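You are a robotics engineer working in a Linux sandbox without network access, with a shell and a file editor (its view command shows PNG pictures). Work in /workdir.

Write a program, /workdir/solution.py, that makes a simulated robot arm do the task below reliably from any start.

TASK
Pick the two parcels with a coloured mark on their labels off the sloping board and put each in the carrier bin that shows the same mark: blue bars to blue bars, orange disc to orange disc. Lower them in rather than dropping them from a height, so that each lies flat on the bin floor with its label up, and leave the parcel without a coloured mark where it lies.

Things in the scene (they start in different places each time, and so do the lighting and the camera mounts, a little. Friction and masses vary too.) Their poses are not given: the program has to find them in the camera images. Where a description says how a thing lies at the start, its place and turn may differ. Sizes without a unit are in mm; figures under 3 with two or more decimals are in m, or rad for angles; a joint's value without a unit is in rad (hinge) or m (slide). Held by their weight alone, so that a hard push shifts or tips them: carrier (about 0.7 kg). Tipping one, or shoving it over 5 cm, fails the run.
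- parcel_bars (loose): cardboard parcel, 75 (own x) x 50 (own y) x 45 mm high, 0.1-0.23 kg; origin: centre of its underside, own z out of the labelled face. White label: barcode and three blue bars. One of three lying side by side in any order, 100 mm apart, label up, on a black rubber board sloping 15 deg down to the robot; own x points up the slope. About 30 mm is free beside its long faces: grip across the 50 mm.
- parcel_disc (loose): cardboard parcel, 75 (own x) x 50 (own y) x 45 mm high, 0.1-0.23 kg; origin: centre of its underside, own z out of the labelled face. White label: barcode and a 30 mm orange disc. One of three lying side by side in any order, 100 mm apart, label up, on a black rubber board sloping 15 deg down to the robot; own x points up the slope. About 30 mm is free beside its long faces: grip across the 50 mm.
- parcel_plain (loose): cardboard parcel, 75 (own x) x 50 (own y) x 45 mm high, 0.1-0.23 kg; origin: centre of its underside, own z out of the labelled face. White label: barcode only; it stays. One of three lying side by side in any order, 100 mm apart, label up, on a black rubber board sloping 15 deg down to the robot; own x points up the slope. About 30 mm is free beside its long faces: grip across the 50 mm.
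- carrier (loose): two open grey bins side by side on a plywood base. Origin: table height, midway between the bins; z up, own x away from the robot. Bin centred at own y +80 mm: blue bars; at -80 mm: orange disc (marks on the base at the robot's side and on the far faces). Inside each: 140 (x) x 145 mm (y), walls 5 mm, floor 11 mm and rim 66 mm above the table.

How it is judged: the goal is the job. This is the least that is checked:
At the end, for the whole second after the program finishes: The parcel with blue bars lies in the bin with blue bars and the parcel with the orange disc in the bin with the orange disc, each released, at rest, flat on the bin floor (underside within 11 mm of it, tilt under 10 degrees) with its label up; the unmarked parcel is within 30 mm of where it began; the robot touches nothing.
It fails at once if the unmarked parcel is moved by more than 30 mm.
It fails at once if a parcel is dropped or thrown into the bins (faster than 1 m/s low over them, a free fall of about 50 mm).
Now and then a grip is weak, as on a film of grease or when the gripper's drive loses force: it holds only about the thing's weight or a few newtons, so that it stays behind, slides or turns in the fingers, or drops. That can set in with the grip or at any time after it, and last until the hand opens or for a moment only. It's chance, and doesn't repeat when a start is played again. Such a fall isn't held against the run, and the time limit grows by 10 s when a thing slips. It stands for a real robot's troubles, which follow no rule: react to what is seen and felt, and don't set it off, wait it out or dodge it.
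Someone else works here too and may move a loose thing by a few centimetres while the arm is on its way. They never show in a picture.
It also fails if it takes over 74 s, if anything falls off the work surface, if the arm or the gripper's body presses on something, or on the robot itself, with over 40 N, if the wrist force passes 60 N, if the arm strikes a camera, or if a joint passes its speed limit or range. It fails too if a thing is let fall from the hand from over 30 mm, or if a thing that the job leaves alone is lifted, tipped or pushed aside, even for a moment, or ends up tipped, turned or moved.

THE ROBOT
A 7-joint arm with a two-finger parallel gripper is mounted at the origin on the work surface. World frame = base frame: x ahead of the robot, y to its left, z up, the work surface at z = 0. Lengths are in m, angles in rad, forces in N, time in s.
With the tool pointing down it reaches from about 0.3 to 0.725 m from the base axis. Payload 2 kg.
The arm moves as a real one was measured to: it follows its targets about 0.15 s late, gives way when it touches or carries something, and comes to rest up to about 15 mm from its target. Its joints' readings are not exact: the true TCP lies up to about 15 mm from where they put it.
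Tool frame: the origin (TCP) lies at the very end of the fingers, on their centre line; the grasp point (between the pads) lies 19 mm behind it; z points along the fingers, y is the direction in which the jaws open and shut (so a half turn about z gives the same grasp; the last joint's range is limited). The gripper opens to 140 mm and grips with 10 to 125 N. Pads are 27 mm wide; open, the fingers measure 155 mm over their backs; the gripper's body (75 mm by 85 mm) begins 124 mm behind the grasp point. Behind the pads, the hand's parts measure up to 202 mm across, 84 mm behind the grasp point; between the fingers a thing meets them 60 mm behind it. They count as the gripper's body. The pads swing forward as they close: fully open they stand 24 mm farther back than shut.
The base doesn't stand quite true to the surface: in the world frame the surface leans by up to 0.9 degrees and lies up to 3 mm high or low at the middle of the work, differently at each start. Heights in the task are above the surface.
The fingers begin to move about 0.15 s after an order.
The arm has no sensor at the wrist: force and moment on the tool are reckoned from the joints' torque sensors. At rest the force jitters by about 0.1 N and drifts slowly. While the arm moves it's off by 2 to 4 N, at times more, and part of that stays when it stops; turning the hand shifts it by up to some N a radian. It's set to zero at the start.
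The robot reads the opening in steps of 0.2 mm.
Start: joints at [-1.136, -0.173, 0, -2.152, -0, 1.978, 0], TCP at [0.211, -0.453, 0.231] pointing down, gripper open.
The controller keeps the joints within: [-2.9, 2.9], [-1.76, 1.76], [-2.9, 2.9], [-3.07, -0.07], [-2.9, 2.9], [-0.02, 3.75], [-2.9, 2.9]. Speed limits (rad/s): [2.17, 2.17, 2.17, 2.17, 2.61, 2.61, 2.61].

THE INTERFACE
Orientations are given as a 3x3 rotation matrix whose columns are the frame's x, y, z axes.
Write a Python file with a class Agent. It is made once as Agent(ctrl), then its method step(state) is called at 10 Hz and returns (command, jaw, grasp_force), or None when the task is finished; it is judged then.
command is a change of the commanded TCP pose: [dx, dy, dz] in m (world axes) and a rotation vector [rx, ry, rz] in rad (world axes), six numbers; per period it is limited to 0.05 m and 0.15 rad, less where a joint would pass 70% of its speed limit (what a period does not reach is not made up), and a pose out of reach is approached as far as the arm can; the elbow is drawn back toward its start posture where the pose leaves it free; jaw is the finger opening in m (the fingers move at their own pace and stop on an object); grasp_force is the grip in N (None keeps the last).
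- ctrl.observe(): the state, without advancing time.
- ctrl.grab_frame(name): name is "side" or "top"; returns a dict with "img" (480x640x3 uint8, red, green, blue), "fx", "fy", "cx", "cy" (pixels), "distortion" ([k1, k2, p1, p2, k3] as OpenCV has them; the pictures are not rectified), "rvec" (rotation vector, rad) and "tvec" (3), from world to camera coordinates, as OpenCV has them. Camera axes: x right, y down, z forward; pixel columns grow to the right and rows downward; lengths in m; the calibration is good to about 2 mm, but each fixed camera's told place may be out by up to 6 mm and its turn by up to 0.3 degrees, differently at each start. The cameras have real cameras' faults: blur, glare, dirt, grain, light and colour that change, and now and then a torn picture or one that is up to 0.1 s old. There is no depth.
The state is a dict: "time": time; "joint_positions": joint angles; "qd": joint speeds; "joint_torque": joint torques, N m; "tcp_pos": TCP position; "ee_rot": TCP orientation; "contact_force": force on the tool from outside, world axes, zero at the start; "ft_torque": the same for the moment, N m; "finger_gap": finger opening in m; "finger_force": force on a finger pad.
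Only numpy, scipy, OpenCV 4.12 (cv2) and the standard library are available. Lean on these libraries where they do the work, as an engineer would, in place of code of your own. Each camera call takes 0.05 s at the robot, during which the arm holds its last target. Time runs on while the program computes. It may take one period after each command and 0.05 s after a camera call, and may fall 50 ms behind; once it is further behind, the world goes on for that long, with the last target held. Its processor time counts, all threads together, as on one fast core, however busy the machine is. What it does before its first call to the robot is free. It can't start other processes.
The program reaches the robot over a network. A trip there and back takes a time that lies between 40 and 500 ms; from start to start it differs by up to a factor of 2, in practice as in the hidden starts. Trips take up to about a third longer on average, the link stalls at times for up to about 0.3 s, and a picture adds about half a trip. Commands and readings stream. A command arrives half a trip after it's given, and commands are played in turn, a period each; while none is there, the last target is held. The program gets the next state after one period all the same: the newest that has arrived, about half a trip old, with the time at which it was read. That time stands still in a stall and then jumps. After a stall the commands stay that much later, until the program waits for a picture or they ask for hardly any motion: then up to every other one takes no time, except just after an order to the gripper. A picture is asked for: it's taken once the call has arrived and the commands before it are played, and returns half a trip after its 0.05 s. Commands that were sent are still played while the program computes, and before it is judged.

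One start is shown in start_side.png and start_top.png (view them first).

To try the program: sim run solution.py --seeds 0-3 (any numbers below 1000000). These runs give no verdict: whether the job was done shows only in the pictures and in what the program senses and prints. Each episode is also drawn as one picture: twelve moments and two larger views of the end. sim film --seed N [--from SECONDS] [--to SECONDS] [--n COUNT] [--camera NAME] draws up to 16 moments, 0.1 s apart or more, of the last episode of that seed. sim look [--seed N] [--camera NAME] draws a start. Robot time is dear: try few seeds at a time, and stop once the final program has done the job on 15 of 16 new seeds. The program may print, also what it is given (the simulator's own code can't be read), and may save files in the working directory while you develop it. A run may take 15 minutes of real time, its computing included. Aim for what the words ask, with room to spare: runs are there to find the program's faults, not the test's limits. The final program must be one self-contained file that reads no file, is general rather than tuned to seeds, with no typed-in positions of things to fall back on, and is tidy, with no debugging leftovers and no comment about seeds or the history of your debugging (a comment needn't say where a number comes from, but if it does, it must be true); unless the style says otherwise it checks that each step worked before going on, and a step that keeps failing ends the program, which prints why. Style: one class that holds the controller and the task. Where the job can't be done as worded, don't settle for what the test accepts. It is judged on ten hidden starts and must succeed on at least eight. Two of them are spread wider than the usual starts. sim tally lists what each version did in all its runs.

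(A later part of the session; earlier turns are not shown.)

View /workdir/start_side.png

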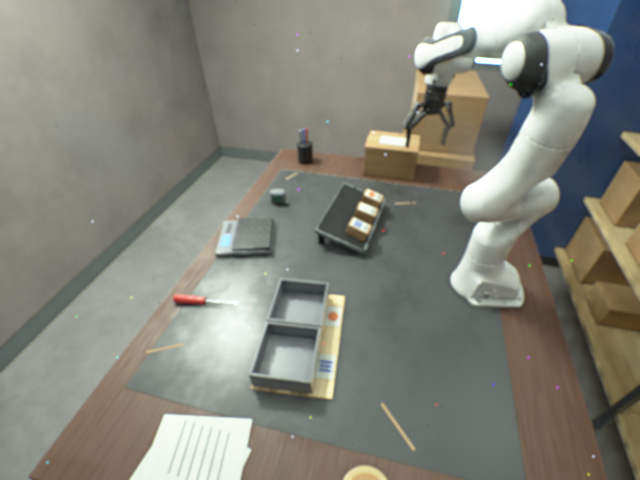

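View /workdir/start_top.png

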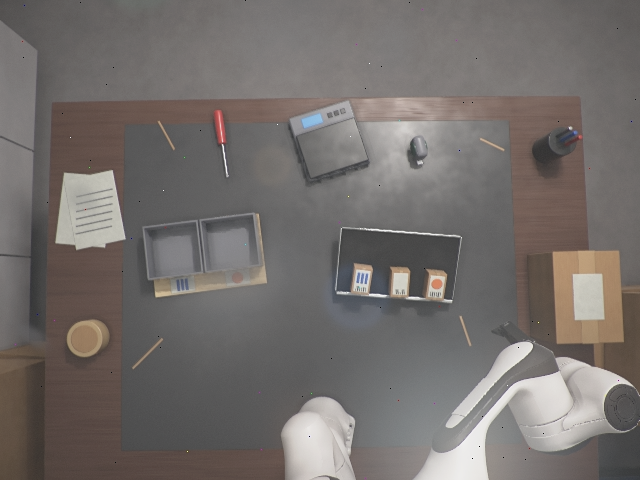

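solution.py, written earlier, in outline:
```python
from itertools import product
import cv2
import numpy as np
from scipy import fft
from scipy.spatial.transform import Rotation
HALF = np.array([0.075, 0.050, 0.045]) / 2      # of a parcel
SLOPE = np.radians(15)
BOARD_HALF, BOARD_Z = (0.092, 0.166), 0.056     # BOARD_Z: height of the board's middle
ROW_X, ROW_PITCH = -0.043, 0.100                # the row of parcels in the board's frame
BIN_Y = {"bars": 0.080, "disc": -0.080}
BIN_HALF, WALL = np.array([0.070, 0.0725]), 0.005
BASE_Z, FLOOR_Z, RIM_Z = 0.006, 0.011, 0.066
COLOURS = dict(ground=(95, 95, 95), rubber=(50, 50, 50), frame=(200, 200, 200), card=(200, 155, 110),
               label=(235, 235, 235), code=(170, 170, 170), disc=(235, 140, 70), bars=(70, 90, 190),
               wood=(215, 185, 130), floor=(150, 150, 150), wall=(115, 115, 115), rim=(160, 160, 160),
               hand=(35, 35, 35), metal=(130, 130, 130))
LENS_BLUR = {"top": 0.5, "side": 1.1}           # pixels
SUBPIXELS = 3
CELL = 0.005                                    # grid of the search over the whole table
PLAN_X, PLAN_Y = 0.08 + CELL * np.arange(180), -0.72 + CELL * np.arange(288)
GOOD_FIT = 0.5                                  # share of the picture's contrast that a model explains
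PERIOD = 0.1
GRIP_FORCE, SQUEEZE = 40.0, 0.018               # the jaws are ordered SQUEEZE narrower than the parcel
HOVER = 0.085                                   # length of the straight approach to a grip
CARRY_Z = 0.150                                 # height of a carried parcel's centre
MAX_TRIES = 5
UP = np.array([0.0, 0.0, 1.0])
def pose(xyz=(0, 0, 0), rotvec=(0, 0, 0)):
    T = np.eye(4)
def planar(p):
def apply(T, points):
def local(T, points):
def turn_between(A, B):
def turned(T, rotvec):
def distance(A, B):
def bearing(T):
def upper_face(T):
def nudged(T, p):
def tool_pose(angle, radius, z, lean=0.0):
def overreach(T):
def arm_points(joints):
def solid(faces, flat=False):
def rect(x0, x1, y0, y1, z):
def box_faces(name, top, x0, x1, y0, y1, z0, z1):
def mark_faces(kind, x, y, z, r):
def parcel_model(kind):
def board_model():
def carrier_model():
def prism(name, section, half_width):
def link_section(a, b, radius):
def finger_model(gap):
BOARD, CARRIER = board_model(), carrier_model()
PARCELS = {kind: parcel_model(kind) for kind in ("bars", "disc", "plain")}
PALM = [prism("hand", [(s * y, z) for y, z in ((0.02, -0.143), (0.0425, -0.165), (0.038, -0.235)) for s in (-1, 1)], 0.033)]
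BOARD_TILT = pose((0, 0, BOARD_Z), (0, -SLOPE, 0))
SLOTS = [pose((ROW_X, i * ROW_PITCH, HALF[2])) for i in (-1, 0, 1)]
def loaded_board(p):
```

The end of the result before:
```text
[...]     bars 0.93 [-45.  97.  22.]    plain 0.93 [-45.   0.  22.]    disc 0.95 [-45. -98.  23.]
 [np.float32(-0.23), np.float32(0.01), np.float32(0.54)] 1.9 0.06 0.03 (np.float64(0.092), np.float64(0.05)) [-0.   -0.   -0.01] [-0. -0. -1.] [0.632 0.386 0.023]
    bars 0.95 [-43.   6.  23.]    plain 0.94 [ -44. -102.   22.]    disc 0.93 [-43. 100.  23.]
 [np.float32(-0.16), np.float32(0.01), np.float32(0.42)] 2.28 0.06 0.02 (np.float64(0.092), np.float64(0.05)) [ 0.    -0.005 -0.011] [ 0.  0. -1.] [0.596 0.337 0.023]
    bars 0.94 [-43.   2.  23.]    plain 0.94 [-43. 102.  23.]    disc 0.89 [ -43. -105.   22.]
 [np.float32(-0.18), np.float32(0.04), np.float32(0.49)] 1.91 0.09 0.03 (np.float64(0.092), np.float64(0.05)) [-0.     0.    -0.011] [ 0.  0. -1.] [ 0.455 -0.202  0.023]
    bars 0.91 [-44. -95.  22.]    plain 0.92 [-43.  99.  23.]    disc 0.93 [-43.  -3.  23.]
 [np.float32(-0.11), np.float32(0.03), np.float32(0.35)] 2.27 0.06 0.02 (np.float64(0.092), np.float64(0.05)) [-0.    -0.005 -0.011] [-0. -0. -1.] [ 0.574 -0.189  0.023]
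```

```bash
cd /workdir; cat > hooks.py <<'E'

import pickle as _pk, time as _tm
_A=Agent
class Agent(_A):
    def __init__(s,ctrl):
        s._log=[];s._looks=[];s._id=str(_tm.time_ns())[-9:-3];print('id',s._id);super().__init__(ctrl)
    def step(s,st):
        try: r=super().step(st)
        except Exception:
            import traceback;print(traceback.format_exc());r=None
        s._log.append((st,s.aim.copy(),s.jaw,s.offset.copy()))
        if r is None or st['time']>72 and not hasattr(s,'_sv'):
            s._sv=1;_pk.dump((s._log,s._looks),open('/workdir/data/r%s.pkl'%s._id,'wb'))
        return r
    def look(s,*a,**k):
        v=super().look(*a,**k)
        s._looks.append(dict(views=[dict(w,img=w['img'].astype(np.uint8),clear=w['clear'].astype(np.uint8)) for w in v],state=s.state,offset=s.offset.copy(),board=s.board,carrier=s.carrier,parcels=dict(s.parcels),held=s.held,args=(a,k)))
        return v
    def fit_parcel(s,v,k,T,free=False):
        r=super().fit_parcel(v,k,T,free);s._best=max(getattr(s,'_best',0),r[0]);return r
    def track_parcel(s,v,k):
        s._best=0;T=s.parcels[k];r=super().track_parcel(v,k)
        if s.side_camera is not None: s._t=getattr(s,'_t','')+' %s %.2f/%.0f'%(k,s._best,1e3*distance(T,s.parcels[k]))
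        return r
    def track_carrier(s,v):
        T=s.carrier;r=super().track_carrier(v);s._t=getattr(s,'_t','')+' car %d/%.0f'%(r,1e3*distance(T,s.carrier));return r
    def find_parcel(s,v,k,rad):
        s._best=0;T=s.parcels[k];r=super().find_parcel(v,k,rad);s.say('%s | find %s %.2f moved %s in carrier %s up %s'%(getattr(s,'_t',''),r,s._best,(1e3*(s.parcels[k]-T)[:3,3]).round(),(1e3*local(s.carrier,s.parcels[k][:3,3])).round(),s.parcels[k][2,:3].round(2)));s._t='';return r
    def advance(s,*a,**k):
        r=yield from super().advance(*a,**k);s.say('%s | advance %s z %.0f err %s jaw %.0f'%(getattr(s,'_t',''),r,1e3*s.tool()[2,3],(1e3*local(s.aim,s.tool()[:3,3])).round(),s.jaw*1e3));s._t='';return r
E
cat > go.sh <<'E'
cat solution.py hooks.py $2 > dev.py; sim run dev.py --seeds $1
E
bash go.sh 0-3
```

```text
seed 0: ran (52.19 s, 2.34 s of it while the program computed)
  peaks (forces smoothed over 0.04 s; joint_speed as a share of its limit): {'wrist_N': 13.92, 'joint_speed': 0.69}
  printed:
    id 632812
      7.2 s: the fingers are seen [  4.  -3. -17.] mm from their reading (fit 0.45)
     14.8 s:  disc 0.87/2 bars 0.92/0 | advance False z 58 err [-2.  2. -2.] jaw 92
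     24.1 s:  car 1/0 | advance True z 30 err [-1. -0. -3.] jaw 32
     29.8 s:  car 1/1 bars 0.94/0 plain 0.91/0 | find True 0.95 moved [ 5. 18. -5.] in carrier [  5. -62.  34.] up [-0.  0.  1.]
     29.8 s: the disc parcel lies flat in its bin
     36.1 s:  bars 0.86/1 plain 0.96/0 | advance False z 58 err [ 0.  0. -1.] jaw 92
     45.3 s:  car 1/2 | advance True z 26 err [-1.  0. -3.] jaw 32
     50.4 s:  car 1/2 plain 0.91/0 disc 0.87/0 | find True 0.94 moved [ 2. 17. -3.] in carrier [ 4. 95. 34.] up [0. 0. 1.]
     50.4 s: the bars parcel lies flat in its bin
     50.4 s: done
seed 1: ran (53.14 s, 4.88 s of it while the program computed)
  peaks (forces smoothed over 0.04 s; joint_speed as a share of its limit): {'wrist_N': 15.31, 'joint_speed': 0.69}
  printed:
    id 456596
      7.2 s: the fingers are seen [ -4.   4. -16.] mm from their reading (fit 0.56)
     14.4 s:  bars 0.85/1 disc 0.88/1 | advance False z 58 err [-2. -1. -2.] jaw 92
     23.8 s:  car 1/0 | advance True z 32 err [-2.  0. -3.] jaw 32
     29.0 s:  car 1/0 plain 0.95/0 disc 0.92/2 | find True 0.91 moved [-14.  11.  -6.] in carrier [-15.  90.  34.] up [0. 0. 1.]
     29.0 s: the bars parcel lies flat in its bin
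     36.3 s:  disc 0.89/2 plain 0.84/2 | advance False z 56 err [-0. -0.  1.] jaw 92
     45.3 s:  car 1/0 | advance True z 29 err [-1. -0. -3.] jaw 32
     50.3 s:  car 1/0 bars 0.91/0 plain 0.92/1 | find True 0.92 moved [-15.  12.  -5.] in carrier [-16. -68.  34.] up [0. 0. 1.]
     50.3 s: the disc parcel lies flat in its bin
     50.3 s: done
seed 2: ran (53.46 s, 2.77 s of it while the program computed)
  peaks (forces smoothed over 0.04 s; joint_speed as a share of its limit): {'wrist_N': 13.88, 'joint_speed': 0.71}; upsets: ['carrier was moved 19 mm at 19.4 s']
  printed:
    id 408287
      5.8 s: the fingers are seen [ 2. -2. -7.] mm from their reading (fit 0.38)
     15.1 s:  disc 0.93/0 bars 0.94/1 | advance False z 61 err [-2.  1. -6.] jaw 92
     22.3 s: the carrier has moved
     27.3 s:  car 1/19 car 1/1 | advance True z 28 err [-1. -0. -3.] jaw 32
     31.6 s:  car 1/1 bars 0.92/1 plain 0.93/2 | find True 0.94 moved [ 9. 15.  1.] in carrier [  5. -64.  34.] up [-0.  0.  1.]
     31.6 s: the disc parcel lies flat in its bin
     37.4 s:  bars 0.87/0 plain 0.93/3 | advance False z 56 err [-1.  0. -0.] jaw 92
     46.5 s:  car 1/2 | advance True z 26 err [-1.  0. -3.] jaw 32
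     51.7 s:  car 1/2 plain 0.90/0 disc 0.93/0 | find True 0.92 moved [ 5. 15. -2.] in carrier [ 2. 94. 34.] up [ 0. -0.  1.]
     51.7 s: the bars parcel lies flat in its bin
     51.7 s: done
seed 3: ran (53.57 s, 3.48 s of it while the program computed)
  peaks (forces smoothed over 0.04 s; joint_speed as a share of its limit): {'wrist_N': 11.59, 'joint_speed': 0.71}; upsets: ['carrier was moved 25 mm at 21.1 s']
  printed:
    id 579788
      6.8 s: the fingers are seen [-4. -7. -5.] mm from their reading (fit 0.31)
     10.1 s: the fingers are seen [-4. -7. -8.] mm from their reading (fit 0.08)
     10.1 s: the fingers cannot be made out: going by the joint readings
     17.9 s:  disc 0.96/0 plain 0.89/1 | advance False z 56 err [-1. -1. -0.] jaw 92
     23.9 s: the carrier has moved
     28.5 s:  car 1/25 car 1/0 | advance True z 33 err [-3.  1. -3.] jaw 32
     33.2 s:  car 1/0 bars 0.94/0 plain 0.97/1 | find True 0.88 moved [-6.  1. -9.] in carrier [ -8. -80.  33.] up [0. 0. 1.]
     33.2 s: the disc parcel lies flat in its bin
     37.9 s:  bars 0.94/0 plain 0.96/1 | advance False z 61 err [-1. -2. -5.] jaw 92
     46.8 s:  car 1/0 | advance True z 40 err [-2.  1. -3.] jaw 32
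     51.7 s:  car 1/0 plain 0.97/1 disc 0.88/0 | find True 0.83 moved [ -3.   0. -13.] in carrier [-5. 79. 33.] up [-0.  0.  1.]
     51.7 s: the bars parcel lies flat in its bin
     51.7 s: done
seed 0 drawn, picture: /workdir/pics/film_18_0.png
seed 1 drawn, picture: /workdir/pics/film_18_1.png
seed 2 drawn, picture: /workdir/pics/film_18_2.png
seed 3 drawn, picture: /workdir/pics/film_18_3.png
4 run
```

```bash
cd /workdir; cat > u.py <<'E'
import pickle,glob,time,numpy as np,cv2
from solution import *
def load(i):
    log,looks=pickle.load(open(f'/workdir/data/r{i}.pkl','rb'))
    for L in looks:
        for v in L['views']: v['img']=v['img'].astype(np.float32);v['clear']=v['clear'].astype(np.float32)
    return log,looks
def tcp(st):
    T=np.eye(4);T[:3,:3]=st['ee_rot'];T[:3,3]=st['tcp_pos'];return T
def show(v,things,centre,h=55,s=4,gain=1,mask=True):
    c=np.clip(project(v,centre)[0].astype(int),h,[640-h,480-h]);box=(c[0]-h,c[1]-h,2*h,2*h)
    im=crop(v['img'],box)*gain
    if mask: im=im*(1-(1-crop(v['clear'],box))[...,None]*[0,.25,.25])
    im=cv2.resize(np.clip(im,0,255).astype(np.uint8),None,fx=s,fy=s,interpolation=cv2.INTER_CUBIC)
    for m,T in things:
        for so in m:
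            px=(project(v,apply(T,so['points']))-box[:2]+.5)*s-.5
            for a,b in zip(so['starts'][:-1],so['starts'][1:]): cv2.polylines(im,[np.round(px[a:b]).astype(np.int32)],True,(0,255,0),1)
    return im
E
cat > t6.py <<'E'
from u import *
import sys
rows=[]
for i in sys.argv[1:]:
    log,looks=load(i);L=looks[1];V=L['views']
    for v,e in zip(V,looks[0]['views']): v['backdrop']=e['img']
    T=tcp(L['state']);F=finger_model(L['state']['finger_gap'])
    at=lambda p:[(F[:8],pose(p)@T),(F[8:]+PALM,pose(p)@T)]
    for p0 in([0,0,0],[0,.01,0],[0,-.01,0],[0,0,-.01]):
        p,s=fit(V,at,p0,np.full(3,.002),(3.5,3,2.5,2,2,1.4,1,1));print(i,(p*1e3).round(1),[round(compare(v,at,p)[0],2) for v in V])
        if p0==[0,0,0]:q=p
    print(L['state']['joint_positions'].round(2),L['state']['qd'].round(2))
    rows.append(np.hstack([show(v,th,apply(T,[0,0,-.08]),gain=1.4) for v in V for th in(at(q)[:1],[])]))
cv2.imwrite('pics/z.png',np.vstack(rows)[...,::-1])
E
python3 t6.py 632812 456596 408287 579788
```

View /workdir/pics/z.png

```text
632812 [  4.   -2.7 -17. ] [0.29, 0.57]
632812 [-0.9  7.  -8.3] [0.03, 0.5]
632812 [  3.   -4.4 -16.8] [0.27, 0.57]
632812 [  4.1  -2.9 -17.5] [0.29, 0.57]
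[ 0.24 -0.17 -0.19 -2.83  0.19  3.43 -0.18] [-0. -0. -0.  0. -0. -0. -0.]
456596 [ -4.4   4.2 -15.6] [0.45, 0.62]
456596 [ -4.2   4.8 -19.3] [0.46, 0.66]
456596 [-3.   0.7 16.4] [0.28, 0.58]
456596 [ -4.8   4.6 -20.5] [0.48, 0.64]
[ 0.3  -0.17 -0.2  -2.83  0.19  3.43 -0.18] [-0. -0.  0.  0.  0. -0.  0.]
408287 [ 1.8 -1.6 -6.1] [0.17, 0.57]
408287 [ 0.9 -1.  -5.6] [0.15, 0.56]
408287 [ 2.  -2.1 -7. ] [0.16, 0.57]
408287 [ 1.6 -1.8 -6.5] [0.16, 0.57]
[ 0.39 -0.17 -0.24 -2.83  0.23  3.44 -0.21] [-0. -0.  0. -0. -0.  0. -0.]
579788 [-4.1 -6.9 -4.7] [0.23, 0.41]
579788 [ 1.2 13.7  1.7] [0.27, 0.48]
579788 [-2.2 -7.2 -5.5] [0.25, 0.44]
579788 [-3.8 -6.8 -6.6] [0.23, 0.36]
[ 0.32 -0.17 -0.2  -2.83  0.18  3.44 -0.17] [-0. -0. -0. -0. -0. -0.  0.]
```

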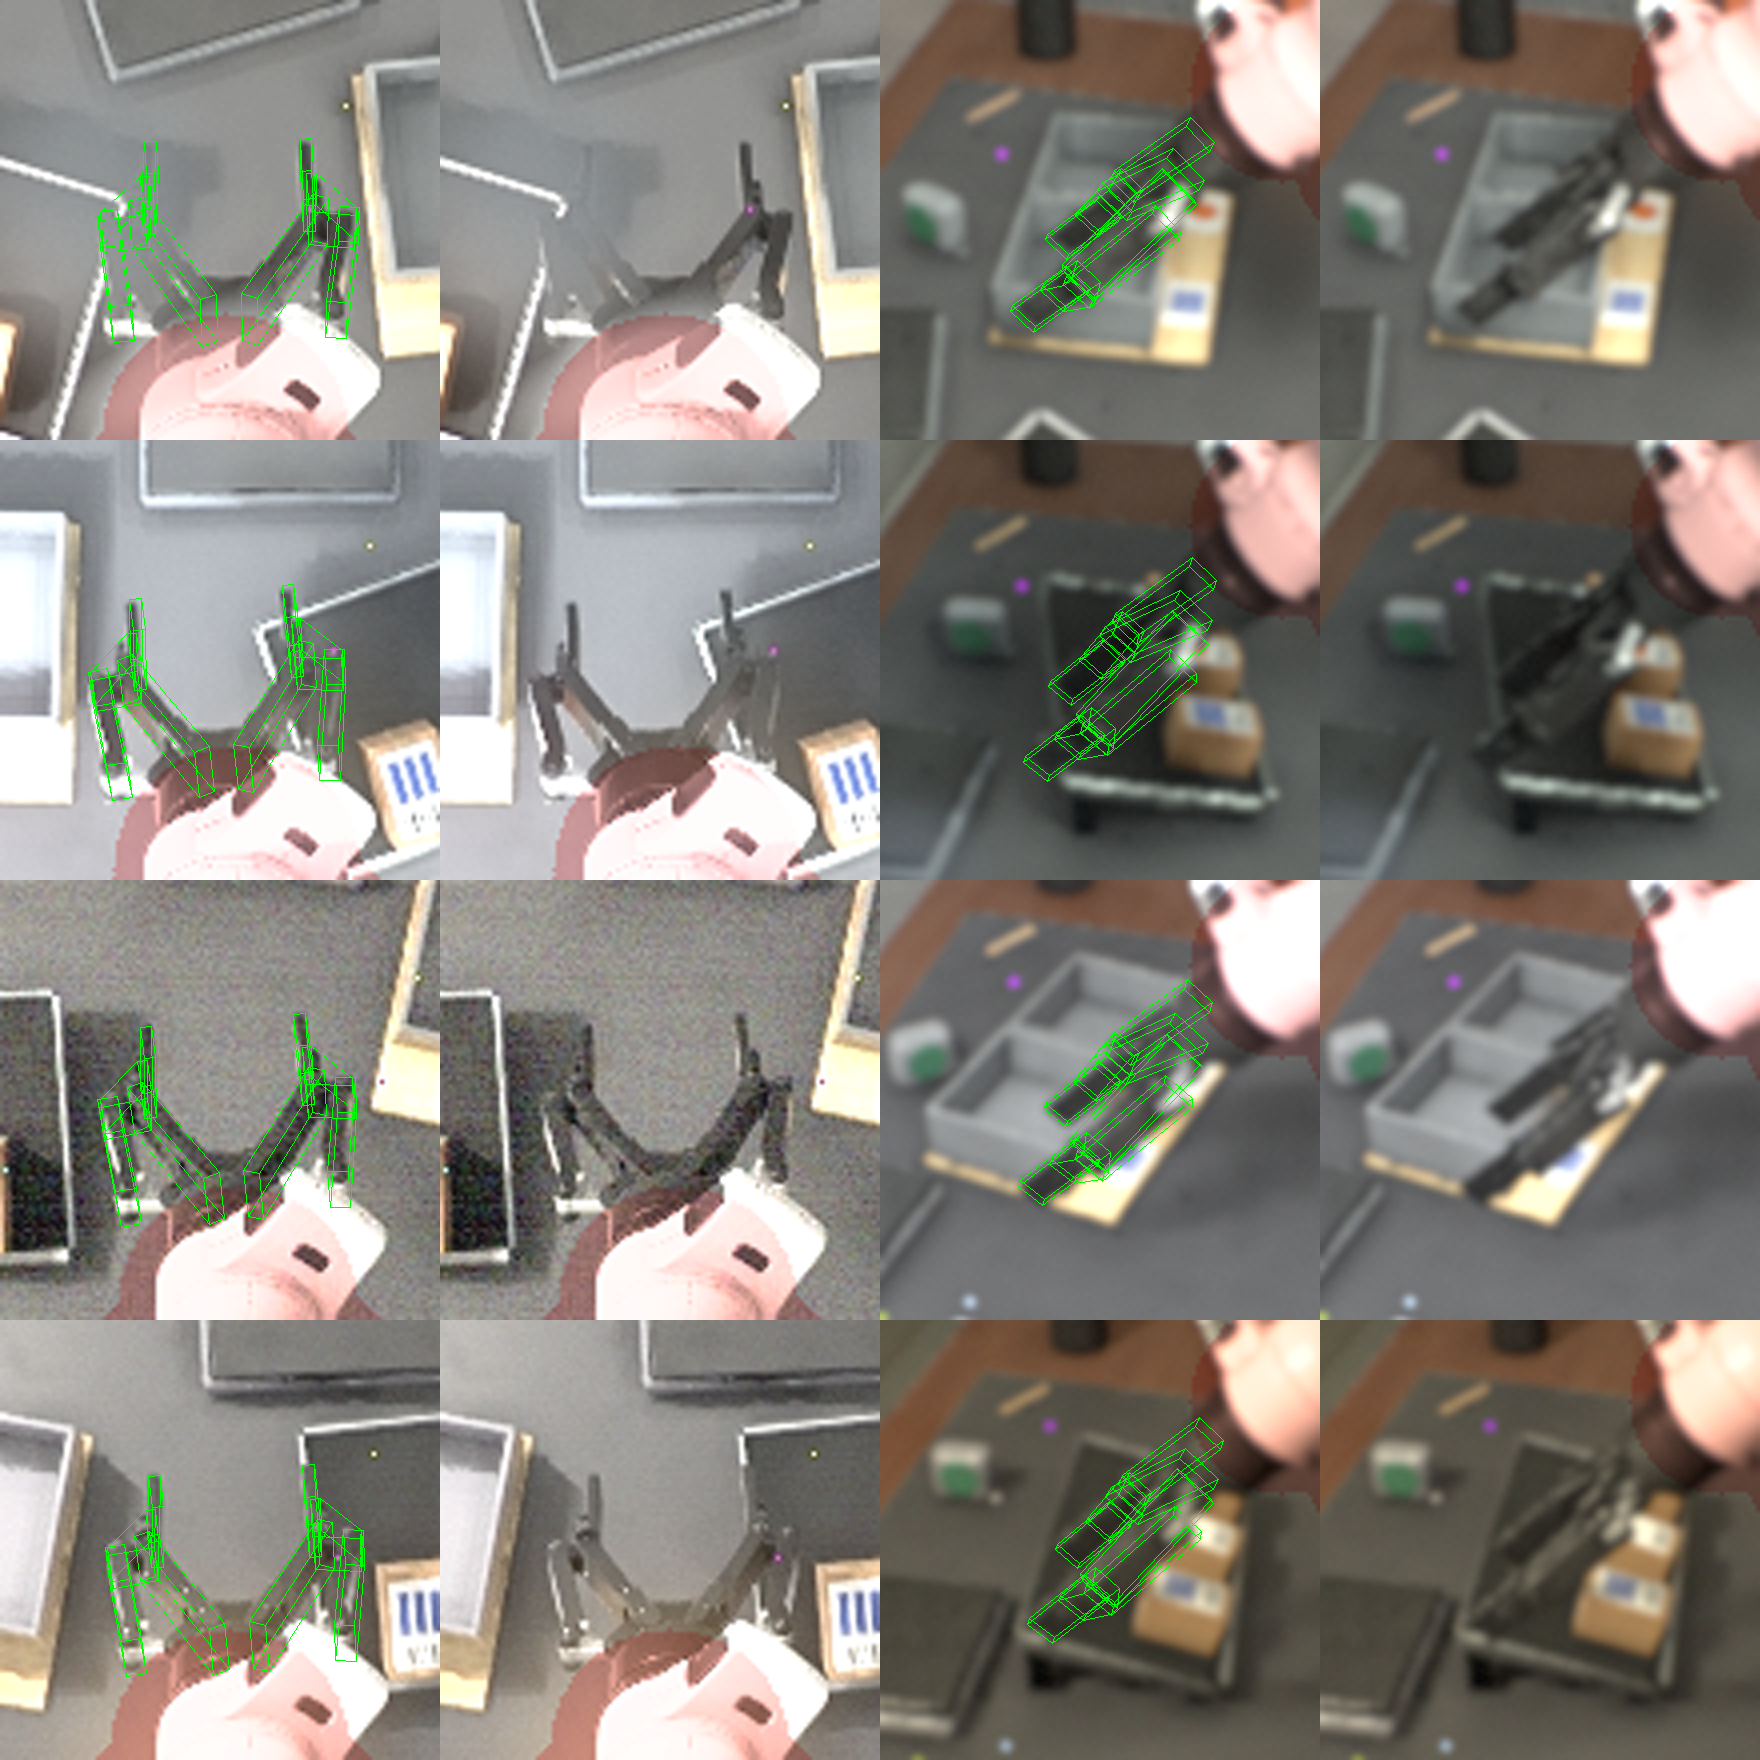

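```bash
cd /workdir; cat > t7.py <<'E'
from u import *
import sys
rows=[]
for i in sys.argv[1:]:
    log,looks=load(i);r=[]
    for L in looks[2:]:
      T=tcp(L['state']);V=L['views']
      if T[2,3]>.19 or L['args'][1]: continue
      F=finger_model(L['state']['finger_gap'])
      print(i,L['state']['joint_positions'].round(2),L['offset'].round(3))
      r.append(np.vstack([show(v,[(F[:4],T)],apply(T,[0,0,-.02]),h=40,s=5,gain=1.3,mask=False) for v in V]))
    rows.append(np.hstack(r[:2]+r[-2:]))
cv2.imwrite('pics/z.png',np.vstack(rows)[...,::-1])
E
python3 t7.py 632812 456596 408287
```

View /workdir/pics/z.png

```text
632812 [ 0.1  -0.39  0.41 -2.61 -0.05  2.44  0.77] [ 0.004 -0.003 -0.017]
632812 [-0.41  0.5  -0.12 -1.44  0.03  1.93 -0.61] [ 0.004 -0.003 -0.017]
632812 [ 0.39 -0.1   0.26 -2.33 -0.27  2.35  1.07] [ 0.004 -0.003 -0.017]
632812 [-0.16  0.24 -0.14 -1.84  0.03  2.08 -0.4 ] [ 0.004 -0.003 -0.017]
456596 [-0.12 -0.42 -0.2  -2.67  0.11  2.46 -0.69] [-0.004  0.004 -0.016]
456596 [ 0.48  0.55  0.1  -1.35 -0.02  1.89  0.61] [-0.004  0.004 -0.016]
456596 [-0.25 -0.19 -0.25 -2.43  0.22  2.4  -0.88] [-0.004  0.004 -0.016]
456596 [ 0.23  0.27  0.13 -1.79 -0.04  2.06  0.41] [-0.004  0.004 -0.016]
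408287 [ 0.49  0.11  0.36 -2.12 -0.34  2.39  0.93] [ 0.002 -0.002 -0.007]
408287 [-0.36  0.52 -0.12 -1.42  0.04  1.93 -0.29] [ 0.002 -0.002 -0.007]
408287 [-0.39  0.6  -0.08 -1.3   0.03  1.88 -0.28] [ 0.002 -0.002 -0.007]
408287 [ 0.43 -0.08  0.26 -2.35 -0.22  2.46  0.81] [ 0.002 -0.002 -0.007]
408287 [-0.15  0.49 -0.11 -1.48  0.04  1.97 -0.06] [ 0.002 -0.002 -0.007]
```

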